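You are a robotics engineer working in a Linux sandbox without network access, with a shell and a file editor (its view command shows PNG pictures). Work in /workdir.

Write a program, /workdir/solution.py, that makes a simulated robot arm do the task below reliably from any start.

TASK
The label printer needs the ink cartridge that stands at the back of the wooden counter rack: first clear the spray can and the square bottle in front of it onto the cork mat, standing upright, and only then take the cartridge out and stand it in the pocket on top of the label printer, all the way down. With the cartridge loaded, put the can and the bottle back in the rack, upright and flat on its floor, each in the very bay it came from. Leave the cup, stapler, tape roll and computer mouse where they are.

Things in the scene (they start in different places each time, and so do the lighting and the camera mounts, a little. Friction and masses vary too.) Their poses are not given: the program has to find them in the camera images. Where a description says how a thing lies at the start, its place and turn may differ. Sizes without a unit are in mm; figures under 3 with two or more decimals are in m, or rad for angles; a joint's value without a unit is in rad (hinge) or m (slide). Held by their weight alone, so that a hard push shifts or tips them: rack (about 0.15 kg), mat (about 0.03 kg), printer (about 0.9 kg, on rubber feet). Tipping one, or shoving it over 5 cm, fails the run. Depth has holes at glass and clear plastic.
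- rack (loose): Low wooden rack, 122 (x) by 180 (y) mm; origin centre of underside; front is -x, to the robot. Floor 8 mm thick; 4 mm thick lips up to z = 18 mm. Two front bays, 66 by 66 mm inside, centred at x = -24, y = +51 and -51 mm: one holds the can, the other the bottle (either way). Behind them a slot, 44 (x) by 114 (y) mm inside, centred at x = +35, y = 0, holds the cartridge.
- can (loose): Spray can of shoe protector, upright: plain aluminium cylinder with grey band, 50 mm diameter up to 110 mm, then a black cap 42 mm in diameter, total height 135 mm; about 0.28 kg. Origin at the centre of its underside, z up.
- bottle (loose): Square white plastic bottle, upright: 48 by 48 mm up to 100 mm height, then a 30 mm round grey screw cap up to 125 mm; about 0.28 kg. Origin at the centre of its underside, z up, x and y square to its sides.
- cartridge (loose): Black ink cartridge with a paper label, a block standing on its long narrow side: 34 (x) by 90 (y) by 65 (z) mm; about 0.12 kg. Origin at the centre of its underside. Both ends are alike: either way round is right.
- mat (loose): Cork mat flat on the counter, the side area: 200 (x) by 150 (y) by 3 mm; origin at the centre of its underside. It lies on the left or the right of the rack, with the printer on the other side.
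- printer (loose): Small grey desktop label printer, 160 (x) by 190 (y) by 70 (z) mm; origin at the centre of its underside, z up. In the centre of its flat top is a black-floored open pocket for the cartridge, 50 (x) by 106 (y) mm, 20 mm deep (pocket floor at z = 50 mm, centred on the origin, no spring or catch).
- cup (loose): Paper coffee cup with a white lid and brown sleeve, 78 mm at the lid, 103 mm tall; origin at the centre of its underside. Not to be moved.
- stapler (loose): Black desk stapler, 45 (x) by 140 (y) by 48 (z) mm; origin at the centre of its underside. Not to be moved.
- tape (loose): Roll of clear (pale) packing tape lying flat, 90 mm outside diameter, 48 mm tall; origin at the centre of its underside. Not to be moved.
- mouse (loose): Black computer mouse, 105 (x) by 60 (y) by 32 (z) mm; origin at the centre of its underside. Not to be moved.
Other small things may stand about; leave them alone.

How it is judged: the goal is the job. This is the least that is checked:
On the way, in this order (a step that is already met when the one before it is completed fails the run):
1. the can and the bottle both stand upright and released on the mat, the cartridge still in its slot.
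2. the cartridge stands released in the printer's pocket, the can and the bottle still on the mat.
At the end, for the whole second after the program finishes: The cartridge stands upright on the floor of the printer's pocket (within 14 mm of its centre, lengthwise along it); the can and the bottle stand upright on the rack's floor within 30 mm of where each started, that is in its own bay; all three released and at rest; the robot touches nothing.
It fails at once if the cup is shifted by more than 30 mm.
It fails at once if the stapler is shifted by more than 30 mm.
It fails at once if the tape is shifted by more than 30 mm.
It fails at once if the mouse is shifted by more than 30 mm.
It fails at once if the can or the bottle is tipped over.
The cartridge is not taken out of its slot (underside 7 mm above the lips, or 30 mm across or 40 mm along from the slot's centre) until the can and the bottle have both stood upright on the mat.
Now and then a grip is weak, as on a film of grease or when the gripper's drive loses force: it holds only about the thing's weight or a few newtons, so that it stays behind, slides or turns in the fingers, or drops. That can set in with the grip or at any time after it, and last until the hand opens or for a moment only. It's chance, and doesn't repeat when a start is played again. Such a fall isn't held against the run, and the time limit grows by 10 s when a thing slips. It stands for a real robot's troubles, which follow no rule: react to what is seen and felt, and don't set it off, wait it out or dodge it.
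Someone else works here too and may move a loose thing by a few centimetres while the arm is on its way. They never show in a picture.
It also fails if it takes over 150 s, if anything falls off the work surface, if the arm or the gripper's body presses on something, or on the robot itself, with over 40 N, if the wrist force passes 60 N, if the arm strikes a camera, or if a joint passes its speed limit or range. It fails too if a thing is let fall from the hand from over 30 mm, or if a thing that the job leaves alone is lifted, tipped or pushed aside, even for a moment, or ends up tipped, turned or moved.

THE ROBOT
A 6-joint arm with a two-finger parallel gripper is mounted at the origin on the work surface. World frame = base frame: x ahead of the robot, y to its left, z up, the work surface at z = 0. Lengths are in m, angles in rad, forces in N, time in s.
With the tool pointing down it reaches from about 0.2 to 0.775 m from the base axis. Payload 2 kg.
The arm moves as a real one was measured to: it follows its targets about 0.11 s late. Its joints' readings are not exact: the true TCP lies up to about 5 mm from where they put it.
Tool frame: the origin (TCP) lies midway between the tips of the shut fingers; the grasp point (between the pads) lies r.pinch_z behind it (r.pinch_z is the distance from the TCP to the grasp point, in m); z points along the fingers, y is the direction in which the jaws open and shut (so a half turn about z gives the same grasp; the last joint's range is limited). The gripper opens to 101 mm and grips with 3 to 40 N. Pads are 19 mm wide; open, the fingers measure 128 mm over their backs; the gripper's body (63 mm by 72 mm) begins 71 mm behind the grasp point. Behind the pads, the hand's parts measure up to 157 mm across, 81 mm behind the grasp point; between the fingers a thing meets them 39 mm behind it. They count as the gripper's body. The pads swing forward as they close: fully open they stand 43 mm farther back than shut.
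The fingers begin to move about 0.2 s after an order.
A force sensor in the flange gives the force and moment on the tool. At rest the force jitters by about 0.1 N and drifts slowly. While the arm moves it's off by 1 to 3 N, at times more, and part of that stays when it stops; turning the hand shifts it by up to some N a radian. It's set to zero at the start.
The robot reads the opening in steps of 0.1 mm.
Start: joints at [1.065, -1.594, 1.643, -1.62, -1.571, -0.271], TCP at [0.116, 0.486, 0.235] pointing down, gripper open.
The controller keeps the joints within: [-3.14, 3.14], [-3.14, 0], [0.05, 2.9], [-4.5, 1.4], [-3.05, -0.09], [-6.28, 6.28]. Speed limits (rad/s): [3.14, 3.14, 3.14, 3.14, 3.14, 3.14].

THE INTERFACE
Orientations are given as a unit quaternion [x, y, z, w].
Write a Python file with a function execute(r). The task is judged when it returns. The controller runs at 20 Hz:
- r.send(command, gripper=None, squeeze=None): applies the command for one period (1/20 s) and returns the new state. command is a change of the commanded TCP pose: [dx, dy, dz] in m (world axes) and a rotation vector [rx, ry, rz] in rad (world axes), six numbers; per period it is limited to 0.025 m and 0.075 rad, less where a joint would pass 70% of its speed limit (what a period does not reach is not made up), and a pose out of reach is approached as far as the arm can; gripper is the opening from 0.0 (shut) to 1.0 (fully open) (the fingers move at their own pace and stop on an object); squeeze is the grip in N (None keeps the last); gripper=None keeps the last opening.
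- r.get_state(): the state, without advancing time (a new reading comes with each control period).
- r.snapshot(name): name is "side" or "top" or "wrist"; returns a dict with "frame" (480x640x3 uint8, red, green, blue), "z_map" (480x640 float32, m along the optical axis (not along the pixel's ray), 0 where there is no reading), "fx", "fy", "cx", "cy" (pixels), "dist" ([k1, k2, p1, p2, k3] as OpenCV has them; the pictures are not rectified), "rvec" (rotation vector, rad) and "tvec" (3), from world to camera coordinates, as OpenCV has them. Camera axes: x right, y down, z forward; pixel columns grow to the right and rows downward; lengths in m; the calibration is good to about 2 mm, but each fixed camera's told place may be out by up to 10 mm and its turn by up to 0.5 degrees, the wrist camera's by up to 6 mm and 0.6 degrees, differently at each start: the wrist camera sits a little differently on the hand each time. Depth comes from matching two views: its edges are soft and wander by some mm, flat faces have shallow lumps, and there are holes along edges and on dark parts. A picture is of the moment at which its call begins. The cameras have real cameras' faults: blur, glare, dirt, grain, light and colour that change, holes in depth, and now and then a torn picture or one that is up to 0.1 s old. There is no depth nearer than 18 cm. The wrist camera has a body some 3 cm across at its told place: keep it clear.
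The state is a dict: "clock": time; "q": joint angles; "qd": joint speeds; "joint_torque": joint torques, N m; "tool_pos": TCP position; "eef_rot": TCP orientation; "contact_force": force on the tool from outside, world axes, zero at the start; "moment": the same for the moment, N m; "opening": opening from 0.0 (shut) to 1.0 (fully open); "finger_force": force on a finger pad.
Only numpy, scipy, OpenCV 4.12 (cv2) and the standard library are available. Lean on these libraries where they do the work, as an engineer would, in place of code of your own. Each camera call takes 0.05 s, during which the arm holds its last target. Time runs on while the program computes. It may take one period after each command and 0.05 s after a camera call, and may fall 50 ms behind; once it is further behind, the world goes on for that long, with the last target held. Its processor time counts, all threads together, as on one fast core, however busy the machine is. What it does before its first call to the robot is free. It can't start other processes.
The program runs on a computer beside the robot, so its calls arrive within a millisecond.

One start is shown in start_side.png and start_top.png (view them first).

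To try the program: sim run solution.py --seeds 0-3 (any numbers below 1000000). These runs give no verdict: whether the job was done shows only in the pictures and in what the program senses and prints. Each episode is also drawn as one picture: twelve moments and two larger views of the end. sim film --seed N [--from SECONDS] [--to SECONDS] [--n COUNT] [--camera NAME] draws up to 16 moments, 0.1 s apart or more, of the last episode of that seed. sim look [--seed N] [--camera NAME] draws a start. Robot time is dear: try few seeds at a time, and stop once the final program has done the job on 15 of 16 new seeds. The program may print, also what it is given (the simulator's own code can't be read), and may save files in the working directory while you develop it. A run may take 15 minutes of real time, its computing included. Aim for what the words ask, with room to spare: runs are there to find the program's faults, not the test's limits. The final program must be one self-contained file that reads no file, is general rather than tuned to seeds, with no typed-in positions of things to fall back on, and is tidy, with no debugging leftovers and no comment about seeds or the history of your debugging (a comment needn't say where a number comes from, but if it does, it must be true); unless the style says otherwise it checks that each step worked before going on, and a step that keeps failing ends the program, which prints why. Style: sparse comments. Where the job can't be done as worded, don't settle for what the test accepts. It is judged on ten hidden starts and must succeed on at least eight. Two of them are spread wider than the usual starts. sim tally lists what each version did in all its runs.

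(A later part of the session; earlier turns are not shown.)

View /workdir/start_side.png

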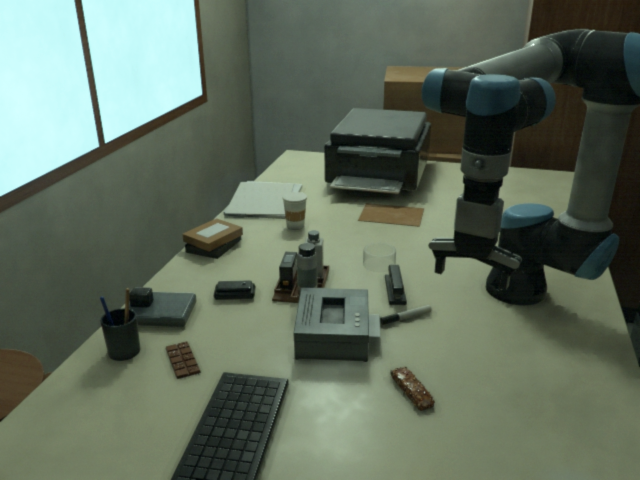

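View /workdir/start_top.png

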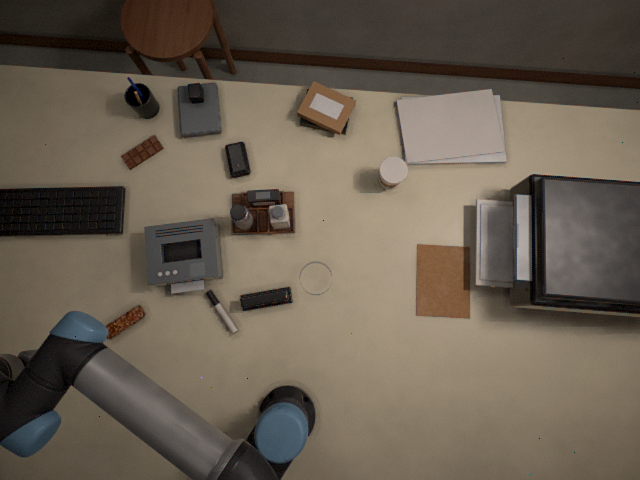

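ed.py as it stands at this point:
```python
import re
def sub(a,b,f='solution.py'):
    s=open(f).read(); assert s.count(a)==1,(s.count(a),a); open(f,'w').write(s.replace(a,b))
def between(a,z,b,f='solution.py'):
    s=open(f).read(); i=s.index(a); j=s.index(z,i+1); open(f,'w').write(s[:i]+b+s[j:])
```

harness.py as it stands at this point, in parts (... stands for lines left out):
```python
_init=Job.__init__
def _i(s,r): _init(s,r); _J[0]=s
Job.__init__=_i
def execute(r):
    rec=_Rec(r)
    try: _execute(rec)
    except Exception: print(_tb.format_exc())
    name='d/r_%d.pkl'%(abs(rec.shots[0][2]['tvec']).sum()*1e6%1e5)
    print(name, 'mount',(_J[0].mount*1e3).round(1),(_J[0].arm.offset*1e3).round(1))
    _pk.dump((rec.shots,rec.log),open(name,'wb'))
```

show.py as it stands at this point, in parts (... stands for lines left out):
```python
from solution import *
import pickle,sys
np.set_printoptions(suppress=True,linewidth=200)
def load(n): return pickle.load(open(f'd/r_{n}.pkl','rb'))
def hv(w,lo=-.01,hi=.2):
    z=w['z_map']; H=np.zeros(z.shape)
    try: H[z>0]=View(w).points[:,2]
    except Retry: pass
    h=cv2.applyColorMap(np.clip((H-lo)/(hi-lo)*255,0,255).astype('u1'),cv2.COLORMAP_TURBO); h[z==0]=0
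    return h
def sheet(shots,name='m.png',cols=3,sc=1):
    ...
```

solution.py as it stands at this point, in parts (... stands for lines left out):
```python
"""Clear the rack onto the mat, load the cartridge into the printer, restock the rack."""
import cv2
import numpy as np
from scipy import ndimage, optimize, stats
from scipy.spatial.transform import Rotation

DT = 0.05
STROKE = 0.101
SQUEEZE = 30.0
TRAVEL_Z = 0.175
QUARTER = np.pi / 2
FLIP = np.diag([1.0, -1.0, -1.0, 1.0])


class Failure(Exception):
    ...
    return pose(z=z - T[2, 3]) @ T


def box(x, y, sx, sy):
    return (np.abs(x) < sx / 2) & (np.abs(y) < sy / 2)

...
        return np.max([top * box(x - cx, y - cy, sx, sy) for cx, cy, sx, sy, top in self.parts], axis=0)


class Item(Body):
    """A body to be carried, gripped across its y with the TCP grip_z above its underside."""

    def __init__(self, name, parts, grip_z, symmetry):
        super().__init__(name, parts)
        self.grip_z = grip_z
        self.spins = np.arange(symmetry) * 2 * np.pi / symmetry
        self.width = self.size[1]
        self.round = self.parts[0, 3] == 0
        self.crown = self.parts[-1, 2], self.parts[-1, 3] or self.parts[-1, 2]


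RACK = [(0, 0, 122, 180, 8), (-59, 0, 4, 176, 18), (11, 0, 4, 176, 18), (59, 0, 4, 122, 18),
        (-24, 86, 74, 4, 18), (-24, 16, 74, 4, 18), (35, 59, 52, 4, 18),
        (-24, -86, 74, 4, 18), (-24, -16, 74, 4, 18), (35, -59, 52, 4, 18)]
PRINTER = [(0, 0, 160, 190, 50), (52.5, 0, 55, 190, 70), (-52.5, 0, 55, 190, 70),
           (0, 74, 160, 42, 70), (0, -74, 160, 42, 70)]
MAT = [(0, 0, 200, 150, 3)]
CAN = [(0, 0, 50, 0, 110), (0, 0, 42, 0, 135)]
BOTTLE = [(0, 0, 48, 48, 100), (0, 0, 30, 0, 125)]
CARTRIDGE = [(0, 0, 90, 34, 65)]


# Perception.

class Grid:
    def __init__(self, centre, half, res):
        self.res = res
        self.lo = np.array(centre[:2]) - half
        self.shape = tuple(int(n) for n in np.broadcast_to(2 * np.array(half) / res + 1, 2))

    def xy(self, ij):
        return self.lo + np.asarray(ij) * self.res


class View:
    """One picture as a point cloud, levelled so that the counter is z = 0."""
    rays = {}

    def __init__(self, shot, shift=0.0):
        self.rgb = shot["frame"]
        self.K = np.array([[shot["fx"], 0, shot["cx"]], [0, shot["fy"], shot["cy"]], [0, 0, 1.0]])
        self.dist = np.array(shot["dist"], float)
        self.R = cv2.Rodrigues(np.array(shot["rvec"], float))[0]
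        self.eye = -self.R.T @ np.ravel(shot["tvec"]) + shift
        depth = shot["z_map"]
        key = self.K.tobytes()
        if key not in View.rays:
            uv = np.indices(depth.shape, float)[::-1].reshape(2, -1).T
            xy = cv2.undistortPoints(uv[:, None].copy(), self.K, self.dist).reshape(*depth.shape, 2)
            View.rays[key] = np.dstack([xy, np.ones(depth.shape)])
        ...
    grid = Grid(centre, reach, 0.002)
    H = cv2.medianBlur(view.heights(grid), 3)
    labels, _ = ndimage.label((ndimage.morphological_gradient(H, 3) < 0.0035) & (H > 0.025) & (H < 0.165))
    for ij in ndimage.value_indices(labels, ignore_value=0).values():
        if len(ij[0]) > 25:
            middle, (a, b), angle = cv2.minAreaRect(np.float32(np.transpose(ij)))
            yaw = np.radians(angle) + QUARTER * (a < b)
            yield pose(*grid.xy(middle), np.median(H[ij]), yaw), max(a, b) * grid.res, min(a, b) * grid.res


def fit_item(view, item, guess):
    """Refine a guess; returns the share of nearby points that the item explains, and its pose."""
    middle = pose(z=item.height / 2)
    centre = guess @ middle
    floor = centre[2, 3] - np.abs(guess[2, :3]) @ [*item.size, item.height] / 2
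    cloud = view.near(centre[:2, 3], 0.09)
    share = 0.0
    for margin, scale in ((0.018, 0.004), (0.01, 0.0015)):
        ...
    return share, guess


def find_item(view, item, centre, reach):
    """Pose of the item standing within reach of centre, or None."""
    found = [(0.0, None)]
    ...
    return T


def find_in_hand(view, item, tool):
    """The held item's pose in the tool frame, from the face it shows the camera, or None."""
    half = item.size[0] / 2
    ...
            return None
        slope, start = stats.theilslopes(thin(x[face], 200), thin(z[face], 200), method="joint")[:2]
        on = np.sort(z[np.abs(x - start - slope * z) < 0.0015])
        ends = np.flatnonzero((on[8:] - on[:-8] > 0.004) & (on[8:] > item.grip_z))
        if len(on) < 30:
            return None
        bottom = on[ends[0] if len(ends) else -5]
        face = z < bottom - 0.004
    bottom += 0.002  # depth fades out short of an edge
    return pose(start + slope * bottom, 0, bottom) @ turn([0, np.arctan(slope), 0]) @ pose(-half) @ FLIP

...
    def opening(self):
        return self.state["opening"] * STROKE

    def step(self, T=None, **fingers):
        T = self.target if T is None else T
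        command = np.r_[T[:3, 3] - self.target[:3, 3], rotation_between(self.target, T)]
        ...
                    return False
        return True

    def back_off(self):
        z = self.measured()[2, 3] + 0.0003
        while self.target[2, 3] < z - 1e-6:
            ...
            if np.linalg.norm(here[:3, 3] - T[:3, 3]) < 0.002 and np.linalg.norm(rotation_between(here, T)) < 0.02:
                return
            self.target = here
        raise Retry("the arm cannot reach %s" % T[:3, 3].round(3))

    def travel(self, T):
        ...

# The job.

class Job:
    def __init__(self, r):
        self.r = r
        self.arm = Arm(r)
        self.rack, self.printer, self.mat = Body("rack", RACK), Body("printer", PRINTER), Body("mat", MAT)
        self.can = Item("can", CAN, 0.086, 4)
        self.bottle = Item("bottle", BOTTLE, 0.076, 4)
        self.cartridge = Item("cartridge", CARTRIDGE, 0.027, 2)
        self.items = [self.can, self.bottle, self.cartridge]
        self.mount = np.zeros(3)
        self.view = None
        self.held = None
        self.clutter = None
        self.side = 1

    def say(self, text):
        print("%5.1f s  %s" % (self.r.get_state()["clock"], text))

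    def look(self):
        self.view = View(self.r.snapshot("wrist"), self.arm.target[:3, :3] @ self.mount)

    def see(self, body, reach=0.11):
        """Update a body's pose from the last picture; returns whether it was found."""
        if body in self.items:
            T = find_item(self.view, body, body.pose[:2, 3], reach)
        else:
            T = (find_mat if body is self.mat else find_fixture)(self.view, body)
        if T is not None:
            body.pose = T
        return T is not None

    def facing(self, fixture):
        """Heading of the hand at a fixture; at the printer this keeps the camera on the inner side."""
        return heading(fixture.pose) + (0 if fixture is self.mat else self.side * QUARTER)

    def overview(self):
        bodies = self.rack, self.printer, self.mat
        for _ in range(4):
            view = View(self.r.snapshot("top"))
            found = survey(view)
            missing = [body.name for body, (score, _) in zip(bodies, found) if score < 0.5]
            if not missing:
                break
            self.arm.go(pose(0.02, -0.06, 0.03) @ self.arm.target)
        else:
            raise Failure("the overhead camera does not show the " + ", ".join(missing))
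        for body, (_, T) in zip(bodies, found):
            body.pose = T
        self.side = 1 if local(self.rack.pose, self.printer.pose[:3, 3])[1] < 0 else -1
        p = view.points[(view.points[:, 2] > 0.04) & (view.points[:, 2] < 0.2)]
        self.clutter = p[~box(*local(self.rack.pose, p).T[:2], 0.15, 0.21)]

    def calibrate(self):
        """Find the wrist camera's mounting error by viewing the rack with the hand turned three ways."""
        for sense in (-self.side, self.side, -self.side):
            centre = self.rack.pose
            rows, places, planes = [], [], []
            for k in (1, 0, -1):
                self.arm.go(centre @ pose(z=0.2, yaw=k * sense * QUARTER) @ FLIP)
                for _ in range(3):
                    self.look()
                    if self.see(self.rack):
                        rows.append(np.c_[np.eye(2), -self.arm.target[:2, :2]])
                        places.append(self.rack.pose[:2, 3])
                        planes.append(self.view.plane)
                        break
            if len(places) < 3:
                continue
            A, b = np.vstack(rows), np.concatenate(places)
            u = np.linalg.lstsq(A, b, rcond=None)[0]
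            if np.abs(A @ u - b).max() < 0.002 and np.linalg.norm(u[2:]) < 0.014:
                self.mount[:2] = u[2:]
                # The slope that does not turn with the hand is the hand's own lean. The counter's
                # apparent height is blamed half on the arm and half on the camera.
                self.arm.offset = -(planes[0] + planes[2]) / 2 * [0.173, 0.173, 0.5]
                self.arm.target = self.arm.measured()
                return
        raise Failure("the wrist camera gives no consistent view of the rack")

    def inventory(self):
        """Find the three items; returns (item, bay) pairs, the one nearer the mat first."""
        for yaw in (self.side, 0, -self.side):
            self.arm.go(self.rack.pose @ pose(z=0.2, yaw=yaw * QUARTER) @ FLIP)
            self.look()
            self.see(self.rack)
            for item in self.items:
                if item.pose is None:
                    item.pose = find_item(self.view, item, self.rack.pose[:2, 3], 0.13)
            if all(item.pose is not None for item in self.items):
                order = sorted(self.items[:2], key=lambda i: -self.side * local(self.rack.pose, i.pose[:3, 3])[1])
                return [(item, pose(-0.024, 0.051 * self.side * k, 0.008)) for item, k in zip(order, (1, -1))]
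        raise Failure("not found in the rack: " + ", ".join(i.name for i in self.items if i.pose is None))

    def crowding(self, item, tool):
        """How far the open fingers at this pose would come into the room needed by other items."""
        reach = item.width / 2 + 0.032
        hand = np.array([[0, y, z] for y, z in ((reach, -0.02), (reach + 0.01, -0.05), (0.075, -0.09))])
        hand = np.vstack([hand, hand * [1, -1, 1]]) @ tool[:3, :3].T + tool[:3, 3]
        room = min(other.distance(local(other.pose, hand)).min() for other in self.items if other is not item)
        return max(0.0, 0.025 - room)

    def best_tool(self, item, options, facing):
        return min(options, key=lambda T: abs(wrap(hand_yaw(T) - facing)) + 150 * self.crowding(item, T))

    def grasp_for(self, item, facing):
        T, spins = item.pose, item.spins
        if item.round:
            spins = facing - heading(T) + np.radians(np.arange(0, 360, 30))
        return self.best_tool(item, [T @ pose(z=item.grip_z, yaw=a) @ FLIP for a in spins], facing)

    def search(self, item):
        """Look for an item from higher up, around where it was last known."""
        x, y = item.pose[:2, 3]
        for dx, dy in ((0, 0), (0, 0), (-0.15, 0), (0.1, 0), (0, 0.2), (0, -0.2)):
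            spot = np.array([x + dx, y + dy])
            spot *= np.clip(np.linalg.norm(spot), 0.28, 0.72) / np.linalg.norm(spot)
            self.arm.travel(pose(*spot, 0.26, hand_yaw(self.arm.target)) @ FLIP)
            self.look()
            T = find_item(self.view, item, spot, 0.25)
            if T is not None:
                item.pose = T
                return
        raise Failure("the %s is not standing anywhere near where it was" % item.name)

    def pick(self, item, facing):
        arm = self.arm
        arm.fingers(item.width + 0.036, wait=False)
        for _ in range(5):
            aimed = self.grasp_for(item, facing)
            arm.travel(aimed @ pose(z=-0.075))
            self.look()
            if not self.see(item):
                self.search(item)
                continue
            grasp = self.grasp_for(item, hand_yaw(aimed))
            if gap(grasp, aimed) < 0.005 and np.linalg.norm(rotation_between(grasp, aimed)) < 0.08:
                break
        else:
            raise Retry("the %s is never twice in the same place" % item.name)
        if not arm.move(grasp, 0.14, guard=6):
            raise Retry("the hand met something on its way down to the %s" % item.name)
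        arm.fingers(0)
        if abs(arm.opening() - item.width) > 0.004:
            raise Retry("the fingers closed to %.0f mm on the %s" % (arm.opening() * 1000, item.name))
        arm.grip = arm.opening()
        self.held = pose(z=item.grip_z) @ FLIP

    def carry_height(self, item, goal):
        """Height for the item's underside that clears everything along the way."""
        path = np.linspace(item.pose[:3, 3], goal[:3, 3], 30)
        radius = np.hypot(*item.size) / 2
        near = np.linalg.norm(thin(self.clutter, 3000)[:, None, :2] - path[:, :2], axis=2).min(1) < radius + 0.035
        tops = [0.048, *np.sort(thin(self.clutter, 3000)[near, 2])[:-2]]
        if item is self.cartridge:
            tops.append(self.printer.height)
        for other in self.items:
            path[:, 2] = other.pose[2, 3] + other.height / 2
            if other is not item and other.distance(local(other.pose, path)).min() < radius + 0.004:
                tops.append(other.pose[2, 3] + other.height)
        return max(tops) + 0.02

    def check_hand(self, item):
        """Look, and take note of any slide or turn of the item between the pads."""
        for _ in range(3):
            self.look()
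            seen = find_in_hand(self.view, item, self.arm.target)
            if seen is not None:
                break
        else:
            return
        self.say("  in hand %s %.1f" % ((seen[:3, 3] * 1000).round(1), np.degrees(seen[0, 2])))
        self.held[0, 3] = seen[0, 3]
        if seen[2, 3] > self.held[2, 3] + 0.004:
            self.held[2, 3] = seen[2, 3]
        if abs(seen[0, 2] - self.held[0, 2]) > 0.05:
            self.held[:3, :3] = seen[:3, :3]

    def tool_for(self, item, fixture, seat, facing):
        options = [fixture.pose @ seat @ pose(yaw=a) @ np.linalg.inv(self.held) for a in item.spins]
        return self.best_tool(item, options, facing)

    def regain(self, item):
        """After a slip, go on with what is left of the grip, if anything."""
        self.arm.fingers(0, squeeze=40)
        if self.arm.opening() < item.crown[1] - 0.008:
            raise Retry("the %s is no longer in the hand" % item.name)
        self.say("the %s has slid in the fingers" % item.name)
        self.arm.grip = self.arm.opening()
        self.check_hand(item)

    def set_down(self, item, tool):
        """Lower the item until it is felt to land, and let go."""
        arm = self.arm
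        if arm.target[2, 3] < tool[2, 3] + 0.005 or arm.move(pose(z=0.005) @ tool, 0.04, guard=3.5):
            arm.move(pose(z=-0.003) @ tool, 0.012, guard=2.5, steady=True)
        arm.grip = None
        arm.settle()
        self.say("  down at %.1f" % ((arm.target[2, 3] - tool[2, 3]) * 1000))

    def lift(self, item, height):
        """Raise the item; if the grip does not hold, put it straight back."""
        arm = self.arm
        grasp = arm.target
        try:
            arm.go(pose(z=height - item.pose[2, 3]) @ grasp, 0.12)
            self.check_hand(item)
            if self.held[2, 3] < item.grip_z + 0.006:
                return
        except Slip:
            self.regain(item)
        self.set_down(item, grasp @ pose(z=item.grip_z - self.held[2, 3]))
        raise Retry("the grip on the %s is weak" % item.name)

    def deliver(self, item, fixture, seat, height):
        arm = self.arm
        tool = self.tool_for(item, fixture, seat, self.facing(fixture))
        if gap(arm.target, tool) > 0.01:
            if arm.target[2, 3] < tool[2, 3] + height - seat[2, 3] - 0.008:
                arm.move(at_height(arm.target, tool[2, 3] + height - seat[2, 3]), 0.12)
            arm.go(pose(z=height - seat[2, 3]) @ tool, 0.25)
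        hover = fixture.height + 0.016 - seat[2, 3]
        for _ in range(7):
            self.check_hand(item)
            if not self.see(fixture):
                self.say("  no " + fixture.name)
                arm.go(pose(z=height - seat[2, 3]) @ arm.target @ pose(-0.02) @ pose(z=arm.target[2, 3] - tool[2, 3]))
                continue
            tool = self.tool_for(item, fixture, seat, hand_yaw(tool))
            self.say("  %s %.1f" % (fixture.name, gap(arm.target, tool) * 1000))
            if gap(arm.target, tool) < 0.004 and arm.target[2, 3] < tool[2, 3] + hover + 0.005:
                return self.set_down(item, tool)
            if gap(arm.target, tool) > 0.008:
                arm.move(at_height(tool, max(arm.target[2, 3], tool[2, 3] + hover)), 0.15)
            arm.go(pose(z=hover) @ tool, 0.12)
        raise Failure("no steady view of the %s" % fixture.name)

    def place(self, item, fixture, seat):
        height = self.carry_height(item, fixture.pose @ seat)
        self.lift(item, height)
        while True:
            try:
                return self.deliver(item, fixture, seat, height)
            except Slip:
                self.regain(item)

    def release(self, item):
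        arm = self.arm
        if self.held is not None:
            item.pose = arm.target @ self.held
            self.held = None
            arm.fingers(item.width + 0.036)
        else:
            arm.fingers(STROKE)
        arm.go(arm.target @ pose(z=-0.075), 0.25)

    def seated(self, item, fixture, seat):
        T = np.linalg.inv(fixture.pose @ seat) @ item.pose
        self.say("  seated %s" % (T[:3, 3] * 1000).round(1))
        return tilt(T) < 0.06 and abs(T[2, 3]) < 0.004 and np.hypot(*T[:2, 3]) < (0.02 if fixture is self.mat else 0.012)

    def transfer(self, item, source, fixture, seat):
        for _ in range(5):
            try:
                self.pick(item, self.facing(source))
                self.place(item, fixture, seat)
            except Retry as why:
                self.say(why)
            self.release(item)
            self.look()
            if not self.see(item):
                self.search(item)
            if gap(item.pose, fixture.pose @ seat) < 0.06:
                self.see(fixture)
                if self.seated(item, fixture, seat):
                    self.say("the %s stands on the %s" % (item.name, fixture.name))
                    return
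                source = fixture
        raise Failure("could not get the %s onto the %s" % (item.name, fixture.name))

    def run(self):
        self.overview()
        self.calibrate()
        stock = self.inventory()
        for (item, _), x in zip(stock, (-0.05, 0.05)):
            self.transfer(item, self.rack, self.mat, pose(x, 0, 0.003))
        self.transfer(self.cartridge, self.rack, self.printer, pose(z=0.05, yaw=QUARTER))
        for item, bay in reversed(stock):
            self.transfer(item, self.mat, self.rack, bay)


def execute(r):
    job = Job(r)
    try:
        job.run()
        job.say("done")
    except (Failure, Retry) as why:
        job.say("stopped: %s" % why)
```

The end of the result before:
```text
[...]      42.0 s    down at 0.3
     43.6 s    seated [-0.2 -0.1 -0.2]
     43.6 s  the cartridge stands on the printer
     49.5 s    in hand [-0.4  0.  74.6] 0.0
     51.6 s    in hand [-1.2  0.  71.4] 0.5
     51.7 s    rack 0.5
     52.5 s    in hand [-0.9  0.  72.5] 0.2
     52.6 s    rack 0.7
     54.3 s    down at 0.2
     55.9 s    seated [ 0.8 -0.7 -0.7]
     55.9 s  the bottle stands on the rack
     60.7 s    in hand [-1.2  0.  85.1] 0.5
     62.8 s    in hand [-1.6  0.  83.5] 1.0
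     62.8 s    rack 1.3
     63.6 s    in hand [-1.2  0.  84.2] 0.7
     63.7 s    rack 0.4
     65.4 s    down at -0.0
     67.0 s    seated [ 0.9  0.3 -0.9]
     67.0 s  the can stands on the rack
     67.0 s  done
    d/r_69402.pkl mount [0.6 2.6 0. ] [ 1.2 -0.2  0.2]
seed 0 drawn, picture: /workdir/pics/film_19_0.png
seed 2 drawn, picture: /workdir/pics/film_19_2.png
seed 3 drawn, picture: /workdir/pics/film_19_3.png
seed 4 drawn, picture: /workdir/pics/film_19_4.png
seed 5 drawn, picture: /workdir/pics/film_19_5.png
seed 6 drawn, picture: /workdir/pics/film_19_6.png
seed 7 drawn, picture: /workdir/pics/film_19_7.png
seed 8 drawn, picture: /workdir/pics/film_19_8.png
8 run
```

```bash
cd /workdir; rm d/r_8046.pkl d/r_96698.pkl; cat > t3.py <<'E'
from show import *
ims=[]
for n in (15117,69402,65416,30683):
    s,l=load(n)
    h=[x for x in s if x[3]['held'] is not None]
    for k in (1,2,4):
        _,st,w,d=h[k]; v=View(w,d['target'][:3,:3]@d['mount']); M=d['poses']['mat']
        g=Grid(M[:2,3],.16,.003);H=v.heights(g);c=v.cork(g,H); print(v.plane.round(4))
        ims.append(cv2.resize(np.vstack([np.where(H>-1,np.clip((H+.002)/.008,0,1),0),np.where(abs(H)<.015,c*.7+.3,0)]),None,fx=2.5,fy=2.5,interpolation=0))
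    _,st,w,d=h[2]; v=View(w,d['target'][:3,:3]@d['mount'])
    x,y,z=local(d['target'],v.points).T; m=(abs(y)<.008)&(abs(x-.0245)<.003)&(z>0)
    print(np.histogram(z[m],np.arange(.05,.11,.002))[0])
    p=View(s[0][2]).points; m=(p[:,1]<-.45)&(p[:,0]>.2)&(p[:,0]<.8)&(p[:,2]>.1); print('big',np.percentile(p[m,2],99),np.percentile(p[m,1],99.5))
cv2.imwrite('m.png',(np.vstack([np.hstack(ims[:6]),np.hstack(ims[6:])])*255).astype('u1'))
E
python3 t3.py
```

View /workdir/m.png

```text
[-0.0052  0.0129 -0.0004]
[-0.0049  0.0127 -0.0005]
[-0.0062  0.0126 -0.0008]
[ 27  35  28  25  22  22  23  24  22  25  20  23  27  35  24  21  16   8   6   6   6   4   4   3   5  85 147   1   0]
big 0.2157301536352975 -0.5503594439361019
[-0.0083 -0.0064 -0.0011]
[-0.0085 -0.0068 -0.0013]
[-0.0084 -0.0065 -0.0013]
[ 36  35  23  26  29  22  23  28  20  28  23  26  27  22  21  15  13  12   7   7   4   5   7   8  13 126  95   0   0]
big 0.2155431013091341 -0.5559986656656721
[-0.0084 -0.0049 -0.0051]
[-0.0086 -0.0051 -0.005 ]
[-0.0084 -0.0044 -0.0055]
[ 39  31  34  30  27  29  26  24  25  16  12   7   7   3   4   1   0   0   0   0 119 115   0   0   0   0   0   0   0]
big 0.21700884916024266 -0.5521392138178016
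[-0.0053  0.0054 -0.0067]
[-0.0049  0.0056 -0.0066]
[-0.0055  0.0045 -0.0069]
[ 29  29  29  33  26  30  26  20  24  11  16   4  10   6   0   0   0   0   0   0 131 104   0   0   0   0   0   0   0]
big 0.21480086413016053 -0.5469119543820655
```

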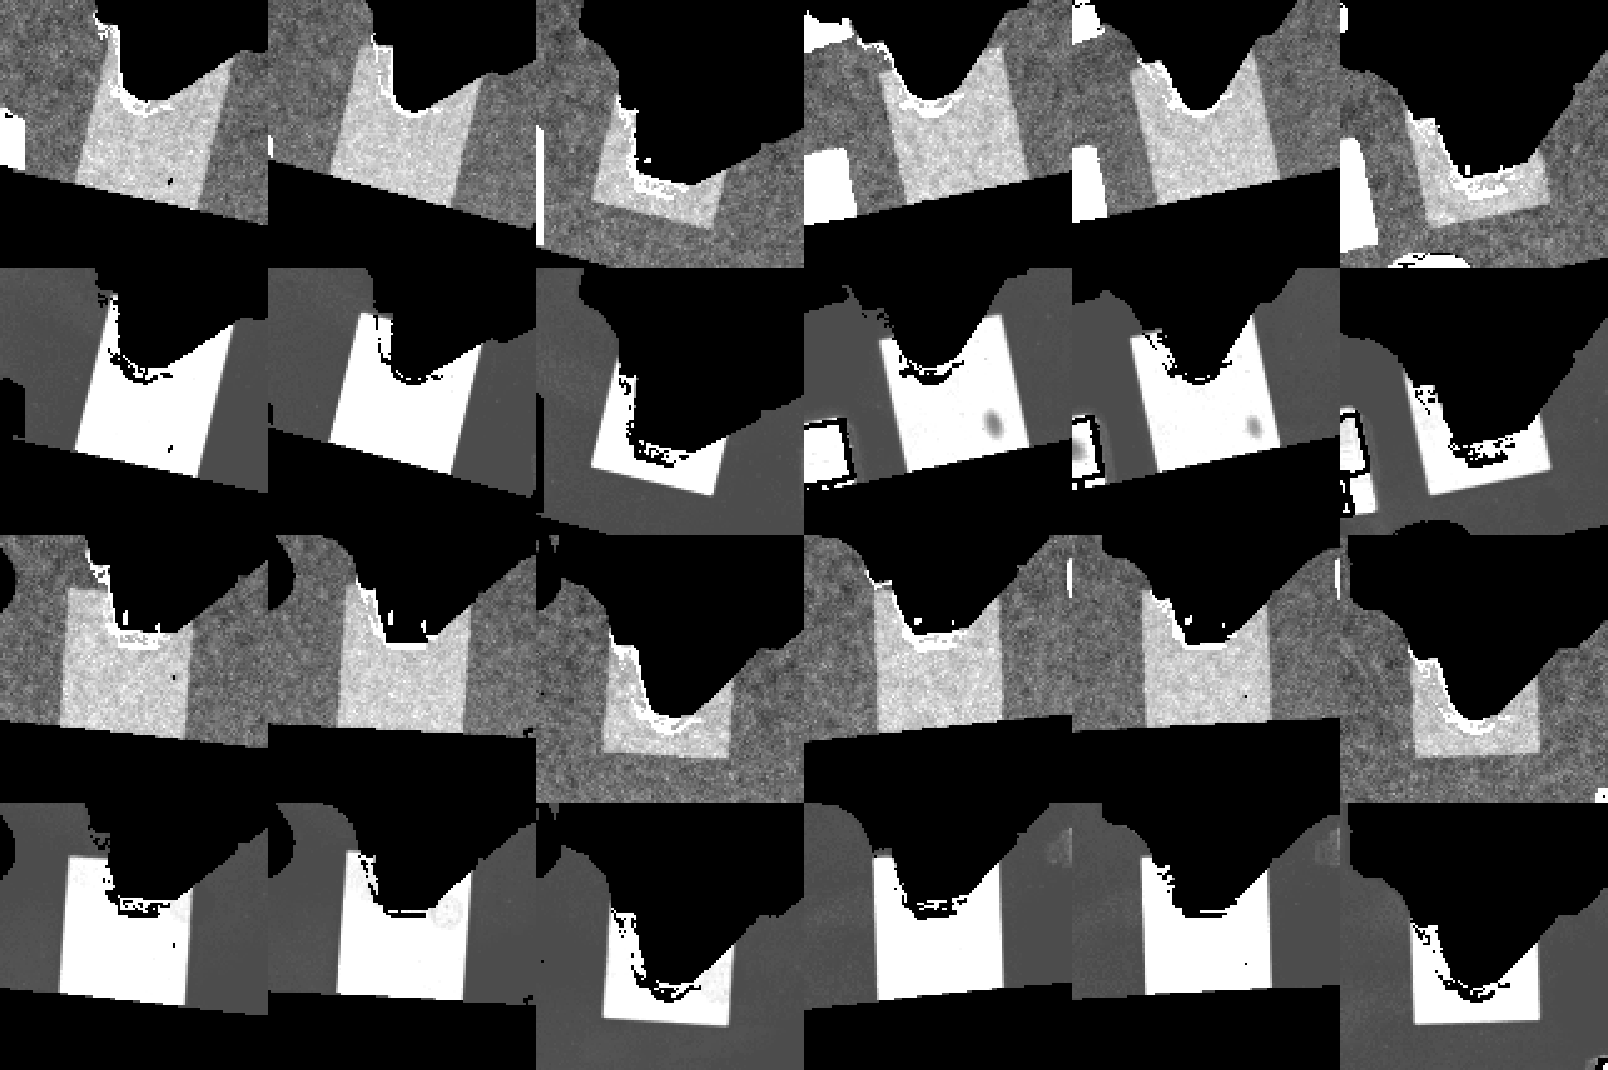

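```bash
cd /workdir; cat > e3.py <<'E'
from ed import *
sub('import ndimage, optimize, stats','import ndimage, optimize, spatial, stats')
sub('"""Clear the rack onto the mat, load the cartridge into the printer, restock the rack."""\n','''"""Clear the rack onto the mat, load the cartridge into the printer, restock the rack.

The overhead camera finds the rack, mat and printer roughly. Every grasp and placing is
aimed, and then checked, by fitting the known shapes to the wrist camera's depth.
"""
''')
between('class Item','RACK = ','''class Item(Body):
    """A body to be carried, gripped across its y with the TCP grip_z above its underside."""

    def __init__(self, name, parts, grip_z, symmetry):
        super().__init__(name, parts)
        self.grip_z = grip_z
        self.spins = np.arange(symmetry) * 2 * np.pi / symmetry
        self.width = self.size[1]
        self.round = self.parts[0, 3] == 0
        self.shoulder = self.parts[0, 4]
        self.crown = self.parts[-1, 2], self.parts[-1, 3] or self.parts[-1, 2]

    def centre(self):
        return (self.pose @ pose(z=self.height / 2))[:3, 3]

    def standing(self):
        """Ways to stand, as (length, width and height of the top face, pose relative to that face)."""
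        yaws = (0, 0.5, -0.5) if self.crown[0] == self.crown[1] and not self.round else (0,)
        return [(*self.crown, self.height, pose(z=-self.height, yaw=a)) for a in yaws]

    def lying(self):
        sx, sy = self.size
        middle = pose(z=-self.shoulder / 2)
        ways = [(self.shoulder, 0.7 * sy if self.round else sy, sx, pose(z=-sx / 2) @ turn([0, a, 0]) @ middle)
                for a in (QUARTER, -QUARTER)]
        if sx != sy:
            ways.append((sx, self.shoulder, sy, pose(z=-sy / 2) @ turn([QUARTER, 0, 0]) @ middle))
        return ways


class Seat:
    """A place on a fixture, and the heading of the hand that keeps the fixture's edges in view."""

    def __init__(self, fixture, offset, facing):
        self.fixture, self.offset, self.turn = fixture, offset, facing

    def pose(self):
        return self.fixture.pose @ self.offset

    def facing(self):
        return heading(self.fixture.pose) + self.turn

    def holds(self, item):
        T = np.linalg.inv(self.pose()) @ item.pose
        slack = 0.02 if self.fixture.name == "mat" else 0.012
        return tilt(T) < 0.06 and abs(T[2, 3]) < 0.004 and np.hypot(*T[:2, 3]) < slack


''')
sub('''def box(x, y''','''def setback(width):
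    """How far the fingertips stand behind the TCP at this opening."""
    return 0.055 * (1 - np.sqrt(1 - (0.058 + width / 0.11) ** 2))


def box(x, y''')
between("    for ij in ndimage.value_indices","def fit_item",'''    for ij in ndimage.value_indices(labels, ignore_value=0).values():
        if len(ij[0]) < 25:
            continue
        cells = np.float32(np.transpose(ij))
        middle, (a, b), angle = cv2.minAreaRect(cells)
        if max(a, b) * grid.res < 0.14:
            dx, dy, z = np.linalg.lstsq(np.c_[(cells - middle) * grid.res, np.ones(len(cells))], H[ij], rcond=None)[0]
            lean = turn(np.arctan([dy, -dx, 0]))
            yield (pose(*grid.xy(middle), z) @ lean @ pose(yaw=np.radians(angle) + QUARTER * (a < b)),
                   max(a, b) * grid.res, min(a, b) * grid.res)


''')
between("def find_item","def find_in_hand",'''def find_item(view, item, centre, reach, fallen=False):
    """Pose of the item within reach of centre, or None. It must be standing unless fallen is set."""
    tops = list(facets(view, centre, reach))
    found = [(0.0, None)]
    for ways, longer in ((item.standing(), 0), (item.lying() if fallen else [], item.height - item.shoulder)):
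        for top, length, width in tops:
            for face_length, face_width, height, relative in ways:
                if (-0.02 < length - face_length < 0.004 + longer and -0.02 < width - face_width < 0.004
                        and top[2, 3] > height - 0.008):
                    found.append(fit_item(view, item, top @ relative))
                    if found[-1][0] > 0.93 and tilt(found[-1][1]) < 0.06:
                        break
    share, T = max(found, key=lambda f: f[0])
    if share < 0.8:
        return None
    if tilt(T) < 0.06:
        grip = T @ [0, 0, item.height - 0.03, 1]
        T = pose(*grip[:2], T[2, 3], heading(T))
    return T


def shows_label(view, cartridge):
    """Whether the face taken for the cartridge's top has the pale label in its middle."""
    def brightness(xs):
        points = np.array([[[x, y, cartridge.height, 1] for x in xs] for y in (-0.004, 0, 0.004)])
        return np.median(view.colours((points @ cartridge.pose.T)[..., :3]))

    return brightness((-0.012, -0.006, 0, 0.006, 0.012)) > 1.25 * brightness((-0.036, -0.032, 0.032, 0.036))


''')
between("        ends = np.flat","        face = z < bottom",'''        if len(on) < 30:
            return None
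        sparse = np.flatnonzero((on[12:] - on[:-12] > 0.002) & (on[12:] > item.grip_z))
        bottom = on[sparse[0] if len(sparse) else -8]
''')
sub('raise Retry("the arm cannot reach','raise Failure("the arm cannot reach')
sub('''    def back_off(self):''','''    def back_off(self):''')
between("class Job:","def execute",'''class Job:
    def __init__(self, r):
        self.r = r
        self.arm = Arm(r)
        self.rack, self.printer, self.mat = Body("rack", RACK), Body("printer", PRINTER), Body("mat", MAT)
        self.can = Item("can", CAN, 0.086, 4)
        self.bottle = Item("bottle", BOTTLE, 0.076, 4)
        self.cartridge = Item("cartridge", CARTRIDGE, 0.027, 2)
        self.items = [self.can, self.bottle, self.cartridge]
        self.mount = np.zeros(3)
        self.side = 1
        self.view = None
        self.held = None
        self.clutter = None

    def say(self, text):
        print("%5.1f s  %s" % (self.r.get_state()["clock"], text))

    # Looking.

    def look(self):
        for _ in range(4):
            try:
                self.view = View(self.r.snapshot("wrist"), self.arm.target[:3, :3] @ self.mount)
                return
            except Retry:
                self.arm.step()
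        raise Failure("the wrist camera does not show the counter")

    def see(self, body):
        """Update a body's pose from the last picture; returns whether it was found."""
        if body in self.items:
            T = find_item(self.view, body, body.centre(), 0.11, fallen=tilt(body.pose) > 0.5)
        else:
            T = (find_mat if body is self.mat else find_fixture)(self.view, body)
        if T is not None:
            body.pose = T
        return T is not None

    def overview(self):
        bodies = self.rack, self.printer, self.mat
        for _ in range(4):
            view = View(self.r.snapshot("top"))
            found = survey(view)
            missing = [body.name for body, (score, _) in zip(bodies, found) if score < 0.5]
            if not missing:
                break
            self.arm.go(pose(z=0.02, yaw=0.15) @ self.arm.target)
        else:
            raise Failure("the overhead camera does not show the " + ", ".join(missing))
        for body, (_, T) in zip(bodies, found):
            body.pose = T
        self.side = 1 if local(self.rack.pose, self.printer.pose[:3, 3])[1] < 0 else -1
        p = view.points[(view.points[:, 2] > 0.025) & (view.points[:, 2] < 0.25)]
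        self.clutter = spatial.KDTree(p[~box(*local(self.rack.pose, p).T[:2], 0.16, 0.22)])

    def calibrate(self):
        """Find the wrist camera's mounting error by viewing the rack with the hand turned three ways."""
        for sense in (-self.side, self.side, -self.side):
            centre = self.rack.pose
            rows, places, planes = [], [], []
            for k in (1, 0, -1):
                self.arm.go(centre @ pose(z=0.2, yaw=k * sense * QUARTER) @ FLIP)
                for _ in range(3):
                    self.look()
                    if self.see(self.rack):
                        rows.append(np.c_[np.eye(2), -self.arm.target[:2, :2]])
                        places.append(self.rack.pose[:2, 3])
                        planes.append(self.view.plane)
                        break
            if len(places) < 3:
                continue
            A, b = np.vstack(rows), np.concatenate(places)
            u = np.linalg.lstsq(A, b, rcond=None)[0]
            if np.abs(A @ u - b).max() < 0.002 and np.linalg.norm(u[2:]) < 0.011:
                self.mount[:2] = u[2:]
                # The slope that does not turn with the hand is the hand's own lean. The counter's
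                # apparent height is blamed half on the arm and half on the camera.
                self.arm.offset = -(planes[0] + planes[2]) / 2 * [CAMERA_BACK, CAMERA_BACK, 0.5]
                self.arm.target = self.arm.measured()
                return
        raise Failure("the wrist camera gives no consistent view of the rack")

    def inventory(self):
        """Find the three items; returns the can and the bottle, the one nearer the mat first."""
        for k in (1, 1, 0, -1):
            self.arm.go(self.rack.pose @ pose(z=0.2, yaw=k * self.side * QUARTER) @ FLIP)
            self.look()
            self.see(self.rack)
            for item in self.items:
                if item.pose is None:
                    item.pose = find_item(self.view, item, self.rack.pose[:2, 3], 0.13)
            if all(item.pose is not None for item in self.items):
                return sorted(self.items[:2], key=lambda i: -self.side * local(self.rack.pose, i.centre())[1])
        raise Failure("not found in the rack: " + ", ".join(i.name for i in self.items if i.pose is None))

    def look_from(self, xy, z, yaw):
        radius = np.linalg.norm(xy)
        self.arm.travel(pose(*(xy * np.clip(radius, 0.28, 0.72) / radius), z, yaw) @ FLIP)
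        self.look()

    def search(self, item):
        """Look for an item, standing or fallen, around where it was last known."""
        around = pose(*item.centre()[:2], 0, hand_yaw(self.arm.target))
        for x, y in ((0, 0), (-0.06, 0.03), (0.12, 0), (-0.2, 0), (0, 0.22), (0, -0.22), (0.2, 0.15), (0.2, -0.15)):
            spot = (around @ pose(x, y))[:2, 3]
            self.look_from(spot, 0.25, heading(around))
            T = find_item(self.view, item, spot, 0.28, fallen=True)
            if T is not None:
                item.pose = T
                return self.check_way_up(item)
        raise Failure("the %s is nowhere near where it was" % item.name)

    def check_way_up(self, item):
        """The cartridge's shape does not tell its top from its underside, but its label does."""
        if item is not self.cartridge:
            return
        over = pose(z=item.height) @ turn([np.pi, 0, 0])
        votes = 0
        for shift in (0.0, 0.02, 0.04):
            up = item.pose[:3, 2]
            yaw = np.arctan2(up[1], up[0]) if tilt(item.pose) > 1 else hand_yaw(self.arm.target)
            self.look_from((pose(*item.centre()[:2], 0, yaw) @ pose(shift + 0.03))[:2, 3], 0.19, yaw)
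            self.see(item)
            if item.pose[:3, 2] @ (self.view.eye - item.centre()) < 0:
                item.pose = item.pose @ over
            votes += 1 if shows_label(self.view, item) else -1
            if abs(votes) > 1:
                break
        if votes < 0:
            item.pose = item.pose @ over

    def check_hand(self, item):
        """Look, and take note of any slide or turn of the item between the pads."""
        for _ in range(3):
            self.look()
            seen = find_in_hand(self.view, item, self.arm.target)
            if seen is not None:
                self.say("  in hand %s %.1f" % ((seen[:3, 3] * 1000).round(1), np.degrees(seen[0, 2])))
                slid = seen[2, 3] > item.grip_z + 0.004
                self.held = pose(seen[0, 3], 0, seen[2, 3] if slid else item.grip_z) @ FLIP
                if abs(seen[0, 2]) * seen[2, 3] > 0.004:
                    self.held[:3, :3] = seen[:3, :3]
                return

    # Planning.

    def crowding(self, item, tool):
        """How far the open hand at this pose would come into the room left for other things."""
        y = item.width / 2 + 0.025
        balls = np.array([(0, y, -0.02, 0.012), (0, y + 0.008, -0.05, 0.015), (0, 0.06, -0.09, 0.022),
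                          (0, 0, -0.12, 0.045), (0, 0, -0.19, 0.045), (0, 0, -0.27, 0.06), (0, 0, -0.333, 0.1),
                          (CAMERA_OUT, 0, -CAMERA_BACK, 0.03)])
        balls = np.vstack([balls, balls[:3] * [1, -1, 1, 1]])
        p = balls[:, :3] @ tool[:3, :3].T + tool[:3, 3]
        room = [other.distance(local(other.pose, p)) for other in self.items if other is not item]
        room.append(self.clutter.query(p, k=[4])[0][:, 0])
        return max(0.0, 0.012 - (np.min(room, axis=0) - balls[:, 3]).min())

    def best_tool(self, item, options, facing):
        return min(options, key=lambda T: abs(wrap(hand_yaw(T) - facing)) + 200 * self.crowding(item, T))

    def grasp_for(self, item, facing):
        spins = facing - heading(item.pose) + np.radians(np.arange(0, 360, 30)) if item.round else item.spins
        return self.best_tool(item, [item.pose @ pose(z=item.grip_z, yaw=a) @ FLIP for a in spins], facing)

    def tool_for(self, item, seat, facing):
        return self.best_tool(item, [seat.pose() @ pose(yaw=a) @ np.linalg.inv(self.held) for a in item.spins], facing)

    def carry_height(self, item, goal):
        """Height for the item's underside that clears everything along the way."""
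        path = np.linspace(item.pose[:3, 3], goal[:3, 3], 40)
        radius = np.hypot(*item.size) / 2
        p = self.clutter.data
        near = spatial.KDTree(path[:, :2]).query(p[:, :2])[0] < radius + 0.04
        tops = [TAPE_HEIGHT, *np.sort(p[near, 2])[:-8]]
        if item is self.cartridge:
            tops.append(self.printer.height)
        for other in self.items:
            path[:, 2] = other.centre()[2]
            if other is not item and other.distance(local(other.pose, path)).min() < radius + 0.004:
                tops.append(other.pose[2, 3] + other.height)
        return max(tops) + 0.02

    def free_spots(self, item):
        """Bare places near a fallen item where it could stand, nearest first."""
        grid = Grid(item.centre(), 0.2, 0.004)
        H = cv2.medianBlur(self.view.heights(grid), 3)
        xy = grid.xy(np.moveaxis(np.indices(grid.shape), 0, -1))
        cells = np.dstack([xy, H]).reshape(-1, 3)
        itself = (item.distance(local(item.pose, cells)) < 0.008).reshape(grid.shape)
        bare = np.abs(H) < 0.005
        if item.centre()[2] < np.abs(item.pose[2, :3]) @ [*item.size, item.height] / 2 + 0.007:
            bare |= ndimage.binary_dilation(itself, iterations=6) & (itself | (H < 0))
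        room = ndimage.distance_transform_edt(np.pad(bare, 1))[1:-1, 1:-1] * grid.res
        spots = xy[::6, ::6][room[::6, ::6] > np.hypot(*item.size) / 2 + 0.012]
        return sorted(spots, key=lambda p: np.linalg.norm(p - item.centre()[:2]))[:16]

    def awkwardness(self, item, tool):
        wrist = np.linalg.norm((tool @ pose(z=-0.333))[:2, 3])
        return 3 * self.crowding(item, tool) + max(0, wrist - 0.76, 0.3 - wrist)

    def righting_grasp(self, item, axis, lean):
        """A grasp near the end that is to come up, leaning towards it; returns (tool, width, item's length)."""
        axis = axis / np.linalg.norm(axis)
        up = np.array([0, 0, 1.0]) - axis[2] * axis
        if not item.round:
            sides = np.hstack([item.pose[:3, :3], -item.pose[:3, :3]])
            up = sides[:, (up @ sides).argmax()]
        up = up / np.linalg.norm(up)
        frame = pose(*(item.pose @ pose(z=item.shoulder / 2))[:3, 3])
        frame[:3, :3] = np.c_[-axis, np.cross(axis, up), up]
        if item.round:
            length, width, depth = item.shoulder, item.width, 0.026
        else:
            length, width, depth = np.abs(frame[:3, :3].T @ item.pose[:3, :3]) @ [*item.size, item.shoulder]
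        pads = frame @ pose(0.013 - length / 2, 0, depth / 2 - 0.013) @ turn([0, -lean, 0]) @ FLIP
        foot = frame @ pose(length / 2) @ turn([0, -QUARTER, 0])
        return pads @ pose(z=0.012 + setback(width)), width, foot

    def plan_righting(self, item, axis):
        """The roomiest way to stand a lying item on end: (lean, place of its foot)."""
        plans = []
        spots = self.free_spots(item)
        for lean in np.radians((45, 35, 25)):
            tool, _, foot = self.righting_grasp(item, axis, lean)
            cost = self.awkwardness(item, tool) + 0.02 * abs(lean - np.pi / 4)
            hold = np.linalg.inv(foot) @ tool
            for rank, spot in enumerate(spots):
                for spin in np.radians(np.arange(-180, 180, 45)):
                    goal = pose(*spot, 0, hand_yaw(tool) + spin)
                    plans.append((cost + self.awkwardness(item, goal @ hold) + 0.001 * abs(spin) + 0.0002 * rank,
                                  lean, goal))
                if plans and min(plan[0] for plan in plans) < 0.005:
                    break
        cost, lean, goal = min(plans, key=lambda plan: plan[0], default=(np.inf, 0, None))
        if cost > 0.045:
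            raise Failure("no room to stand the fallen %s up" % item.name)
        return lean, goal

    # Handling.

    def close_on(self, item, grasp, width):
        arm = self.arm
        if not arm.move(grasp, 0.14, guard=6):
            raise Retry("the hand met something on its way to the %s" % item.name)
        arm.fingers(0)
        if abs(arm.opening() - width) > 0.004:
            raise Retry("the fingers closed to %.0f mm on the %s" % (arm.opening() * 1000, item.name))
        if arm.weak():
            raise Retry("the grip on the %s is weak" % item.name)
        arm.grip = arm.opening()

    def stand_up(self, item):
        """Turn a fallen item by a quarter turn towards upright."""
        arm = self.arm
        self.say("the %s has fallen over" % item.name)
        for _ in range(4):
            before = item.centre()
            self.look_from(before[:2], 0.22, hand_yaw(arm.target))
            axis = item.pose[:3, 2]
            if not self.see(item):
                return self.search(item)
            if item is self.cartridge and axis @ item.pose[:3, 2] < 0:
                item.pose = item.pose @ pose(z=item.height) @ turn([np.pi, 0, 0])
            if np.linalg.norm(item.centre() - before) < 0.003:
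                break
        axis = item.pose[:3, 2]
        if axis[2] < -0.7:
            axis = item.pose[:3, 0] * (1 if item.pose[1, 0] * item.pose[1, 3] < 0 else -1)
        lean, goal = self.plan_righting(item, axis)
        grasp, width, foot = self.righting_grasp(item, axis, lean)
        arm.fingers(width + 0.036, wait=False)
        arm.move(at_height(grasp @ pose(z=-0.06), 0.2))
        arm.go(grasp @ pose(z=-0.06))
        self.close_on(item, grasp, width)
        self.held = np.linalg.inv(grasp) @ item.pose
        tool = goal @ np.linalg.inv(foot) @ grasp
        try:
            height = max(0.2, self.carry_height(item, goal) + tool[2, 3])
            arm.move(at_height(grasp, height), 0.2)
            arm.move(at_height(tool, height), 0.2)
            arm.go(pose(z=0.018) @ tool, 0.15)
            self.set_down(tool, 0.008)
        except Slip:
            self.regain(item)
            self.set_down(pose(z=-0.002) @ arm.target, arm.target[2, 3] - 0.03, 0.03)
        self.release(item)
        self.search(item)

    def pick(self, item, facing):
        arm = self.arm
        for _ in range(7):
            if tilt(item.pose) > 0.8:
                self.stand_up(item)
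                continue
            arm.fingers(item.width + 0.036, wait=False)
            aimed = self.grasp_for(item, facing)
            arm.travel(aimed @ pose(z=-0.075))
            self.look()
            if not self.see(item):
                self.search(item)
                continue
            grasp = self.grasp_for(item, hand_yaw(aimed))
            if gap(grasp, aimed) < 0.005 and np.linalg.norm(rotation_between(grasp, aimed)) < 0.08:
                self.close_on(item, grasp, item.width)
                self.held = pose(z=item.grip_z) @ FLIP
                return
        raise Retry("the %s is never twice in the same place" % item.name)

    def regain(self, item):
        """After a slip, grip as hard as possible what is left in the hand, if anything."""
        self.arm.fingers(0, squeeze=40)
        if self.arm.opening() < item.crown[1] - 0.008:
            raise Retry("the %s is no longer in the hand" % item.name)
        self.say("the %s has slid in the fingers" % item.name)
        self.arm.grip = self.arm.opening()

    def slide(self, item):
        return self.held[2, 3] - item.grip_z

    def set_down(self, tool, beyond, speed=0.012):
        """Lower the hand to tool, and at most beyond further, until the load is felt to land."""
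        arm = self.arm
        arm.grip = None
        if arm.target[2, 3] > tool[2, 3] + 0.006:
            if not arm.move(pose(z=0.005) @ tool, 0.04, guard=3.5):
                arm.move(pose(z=0.002) @ arm.target)
            else:
                arm.move(pose(z=-beyond) @ tool, speed, guard=2.5, steady=True)
                return arm.settle()
        arm.move(pose(z=-beyond) @ tool, speed, guard=2.5, steady=True)
        arm.settle()

    def lift(self, item, height):
        """Raise the item; if the grip does not hold, put it straight back."""
        arm = self.arm
        grasp = arm.target
        try:
            arm.go(pose(z=max(height - item.pose[2, 3], 0.03)) @ grasp, 0.12)
            self.check_hand(item)
            if self.slide(item) < 0.006 and not arm.weak():
                return
        except Slip:
            self.regain(item)
            self.check_hand(item)
        self.set_down(pose(z=min(self.slide(item), arm.target[2, 3] - grasp[2, 3])) @ grasp, self.slide(item) + 0.003)
        raise Retry("the grip on the %s is weak" % item.name)

    def deliver(self, item, seat, height):
        arm, fixture = self.arm, seat.fixture
        tool = self.tool_for(item, seat, seat.facing())
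        high = height - seat.offset[2, 3]
        low = fixture.height + 0.016 - seat.offset[2, 3]
        if gap(arm.target, tool) > 0.01:
            if arm.target[2, 3] < tool[2, 3] + high - 0.008:
                arm.move(at_height(arm.target, tool[2, 3] + high), 0.12)
            arm.go(pose(z=high) @ tool, 0.25)
        blocked = False
        for _ in range(9):
            self.check_hand(item)
            if not self.see(fixture):
                self.say("  no " + fixture.name)
                arm.go(at_height(arm.target, min(arm.target[2, 3] + 0.04, 0.27)))
                continue
            tool = self.tool_for(item, seat, hand_yaw(tool))
            self.say("  %s %.1f" % (fixture.name, gap(arm.target, tool) * 1000))
            error = gap(arm.target, tool)
            if error < (0.008 if fixture is self.mat else 0.003) and arm.target[2, 3] < tool[2, 3] + low + 0.005:
                self.set_down(tool, self.slide(item) + 0.003)
                self.say("  down at %.1f" % ((arm.target[2, 3] - tool[2, 3]) * 1000))
                if arm.target[2, 3] < tool[2, 3] + 0.006 or fixture is self.mat or blocked:
                    return
                self.check_hand(item)
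                if (arm.target @ self.held)[2, 3] < seat.offset[2, 3] + 0.005:
                    return
                self.say("the %s landed too high" % item.name)
                blocked, arm.grip = True, arm.opening()
            elif error > 0.008:
                arm.move(at_height(tool, max(arm.target[2, 3], tool[2, 3] + low)), 0.15)
            arm.go(pose(z=low) @ tool, 0.12)
        raise Failure("no steady view of the %s" % fixture.name)

    def place(self, item, seat):
        height = self.carry_height(item, seat.pose())
        self.lift(item, height)
        while True:
            try:
                return self.deliver(item, seat, height)
            except Slip:
                self.regain(item)
                self.check_hand(item)

    def release(self, item):
        """Open and draw back along the fingers."""
        arm = self.arm
        if self.held is not None:
            item.pose = arm.target @ self.held
            self.held = None
        arm.fingers(max(arm.opening(), item.width) + 0.036)
        arm.go(arm.target @ pose(z=-0.075), 0.25)

    def transfer(self, item, source, seat):
        facing = source.facing()
        for _ in range(5):
            trouble = False
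            try:
                self.pick(item, facing)
                self.place(item, seat)
            except Retry as why:
                self.say(why)
                trouble = True
            self.release(item)
            self.look()
            if not self.see(item) or trouble and item is self.cartridge:
                self.search(item)
            if gap(item.pose, seat.pose()) < 0.06:
                self.see(seat.fixture)
                self.say("  seated %s" % ((np.linalg.inv(seat.pose()) @ item.pose)[:3, 3] * 1000).round(1))
                if seat.holds(item):
                    self.say("the %s stands on the %s" % (item.name, seat.fixture.name))
                    return
                facing = seat.facing()
        raise Failure("could not get the %s onto the %s" % (item.name, seat.fixture.name))

    def move_pair(self, moves):
        """Make two transfers to one fixture, then make sure that both items are still in place."""
        for move in moves:
            self.transfer(*move)
        fixture = moves[0][2].fixture
        for _ in range(3):
            self.look_from(fixture.pose[:2, 3], 0.23, hand_yaw(self.arm.target))
            self.see(fixture)
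            astray = []
            for item, _, seat in moves:
                if not self.see(item):
                    self.search(item)
                if not seat.holds(item):
                    astray.append((item, seat, seat))
            if not astray:
                return
            for move in astray:
                self.transfer(*move)
        raise Failure("the can and the bottle do not stay in place on the " + fixture.name)

    def run(self):
        self.overview()
        self.calibrate()
        near, far = self.inventory()
        inward = self.side * QUARTER
        near_bay, far_bay = (Seat(self.rack, pose(-0.024, 0.051 * k * self.side, 0.008), inward) for k in (1, -1))
        front, back = Seat(self.mat, pose(-0.05, 0, 0.003), np.pi), Seat(self.mat, pose(0.05, 0, 0.003), 0)
        slot = Seat(self.rack, pose(0.035, 0, 0.008, QUARTER), inward)
        pocket = Seat(self.printer, pose(0, 0, 0.05, QUARTER), inward)
        self.move_pair([(near, near_bay, front), (far, far_bay, back)])
        self.transfer(self.cartridge, slot, pocket)
        self.move_pair([(far, back, far_bay), (near, front, near_bay)])


''')
sub('''    def step(self''','''    def weak(self):
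        return self.state["finger_force"] < SQUEEZE / 2

    def step(self''')
sub('TRAVEL_Z = 0.175\n','TRAVEL_Z = 0.175\nCAMERA_OUT, CAMERA_BACK = 0.097, 0.173\nTAPE_HEIGHT = 0.048  # the tape is invisible in depth, so every load is carried above it\n')
sub('''        if arm.target[2, 3] > tool[2, 3] + 0.006:
            if not arm.move(pose(z=0.005) @ tool, 0.04, guard=3.5):
                arm.move(pose(z=0.002) @ arm.target)
            else:
                arm.move(pose(z=-beyond) @ tool, speed, guard=2.5, steady=True)
                return arm.settle()
''','''        if arm.target[2, 3] > tool[2, 3] + 0.006 and not arm.move(pose(z=0.005) @ tool, 0.04, guard=3.5):
            arm.move(pose(z=0.002) @ arm.target)
''')
sub("returns (tool, width, item's length)","returns (tool, width, frame of the other end)")
E
python3 e3.py
python3 - <<'E'
s=open('/workdir/harness.py').read()
s=s.replace("_pk.dump((rec.shots,rec.log),open(name,'wb'))","""sh=[(n,st,dict(w,frame=cv2.imencode('.jpg',w['frame'])[1],z_map=(np.clip(w['z_map'],0,3.2)*2e4).astype('u2')),d) for n,st,w,d in rec.shots[:85]]
    _pk.dump((sh,rec.log),open(name,'wb'))""")
open('/workdir/harness.py','w').write(s)
s=open('/workdir/show.py').read()
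s=s.replace("def load(n): return pickle.load(open(f'd/r_{n}.pkl','rb'))","""def load(n):
    s,l=pickle.load(open(f'd/r_{n}.pkl','rb'))
    for x in s:
        w=x[2]
        if w['z_map'].dtype==np.uint16: w['z_map']=np.float32(w['z_map']/2e4); w['frame']=cv2.imdecode(w['frame'],1)
    return s,l""")
open('/workdir/show.py','w').write(s)
E
cat > t4.py <<'E'
from show import *
for n in (15117,69402,65416,30683,13977,68017):
    s,l=load(n)
    j=Job(type('r',(),{'get_state':lambda s:l[0][0]})())
    o=[];lab=[]
    for _,st,w,d in s[5:]:
        v=View(w,d['target'][:3,:3]@d['mount'])
        if d['held'] is not None:
            op=st['opening']*101; it=j.cartridge if op<40 else j.can if d['held'][2,3]>.083 else j.bottle
            T=find_in_hand(v,it,d['target']); o.append(round(float(T[2,3]-it.grip_z)*1e3))
        elif d['poses']['cartridge'] is not None:
            for it in j.items:
                P=d['poses'][it.name]
                if gap(P,d['target'])<.02:
                    T=find_item(v,it,P[:2,3],.11,True)
                    if T is None or tilt(T)>.01: print('miss',it.name,st['clock'])
                    elif it is j.cartridge: it.pose=T; lab.append(shows_label(v,it))
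    print(o,lab)
E
python3 t4.py
```

```text
miss bottle 19.9667
[0, -2, -1, -4, -4, -4, -1, 0, -1, -2, -4, -3, -3, -1, -1] [np.True_, np.True_]
[-2, -2, 0, -4, -4, -3, -2, -1, -1, -2, -5, -4, -2, -3, -4] [np.True_, np.True_]
[-4, -4, -3, -3, -3, -5, -2, 0, -1, -3, -3, -4, -6, -5, -4] [np.True_, np.True_]
miss bottle 9.1917
[-5, -1, -2, -2, -1, 0, -1, -1, 0, -2, -2, -1, -2, -3, -3] [np.True_, np.True_]
miss bottle 21.375
[-3, -2, -2, -1, -5, -2, -3, -2, -1, -3, -4, -3, -3, -5, -2] [np.True_, np.True_]
[-2, -2, -2, -1, -2, -1, -1, -2, -2, -2, -2, -1, 0, -4, -4] [np.True_, np.True_]
```

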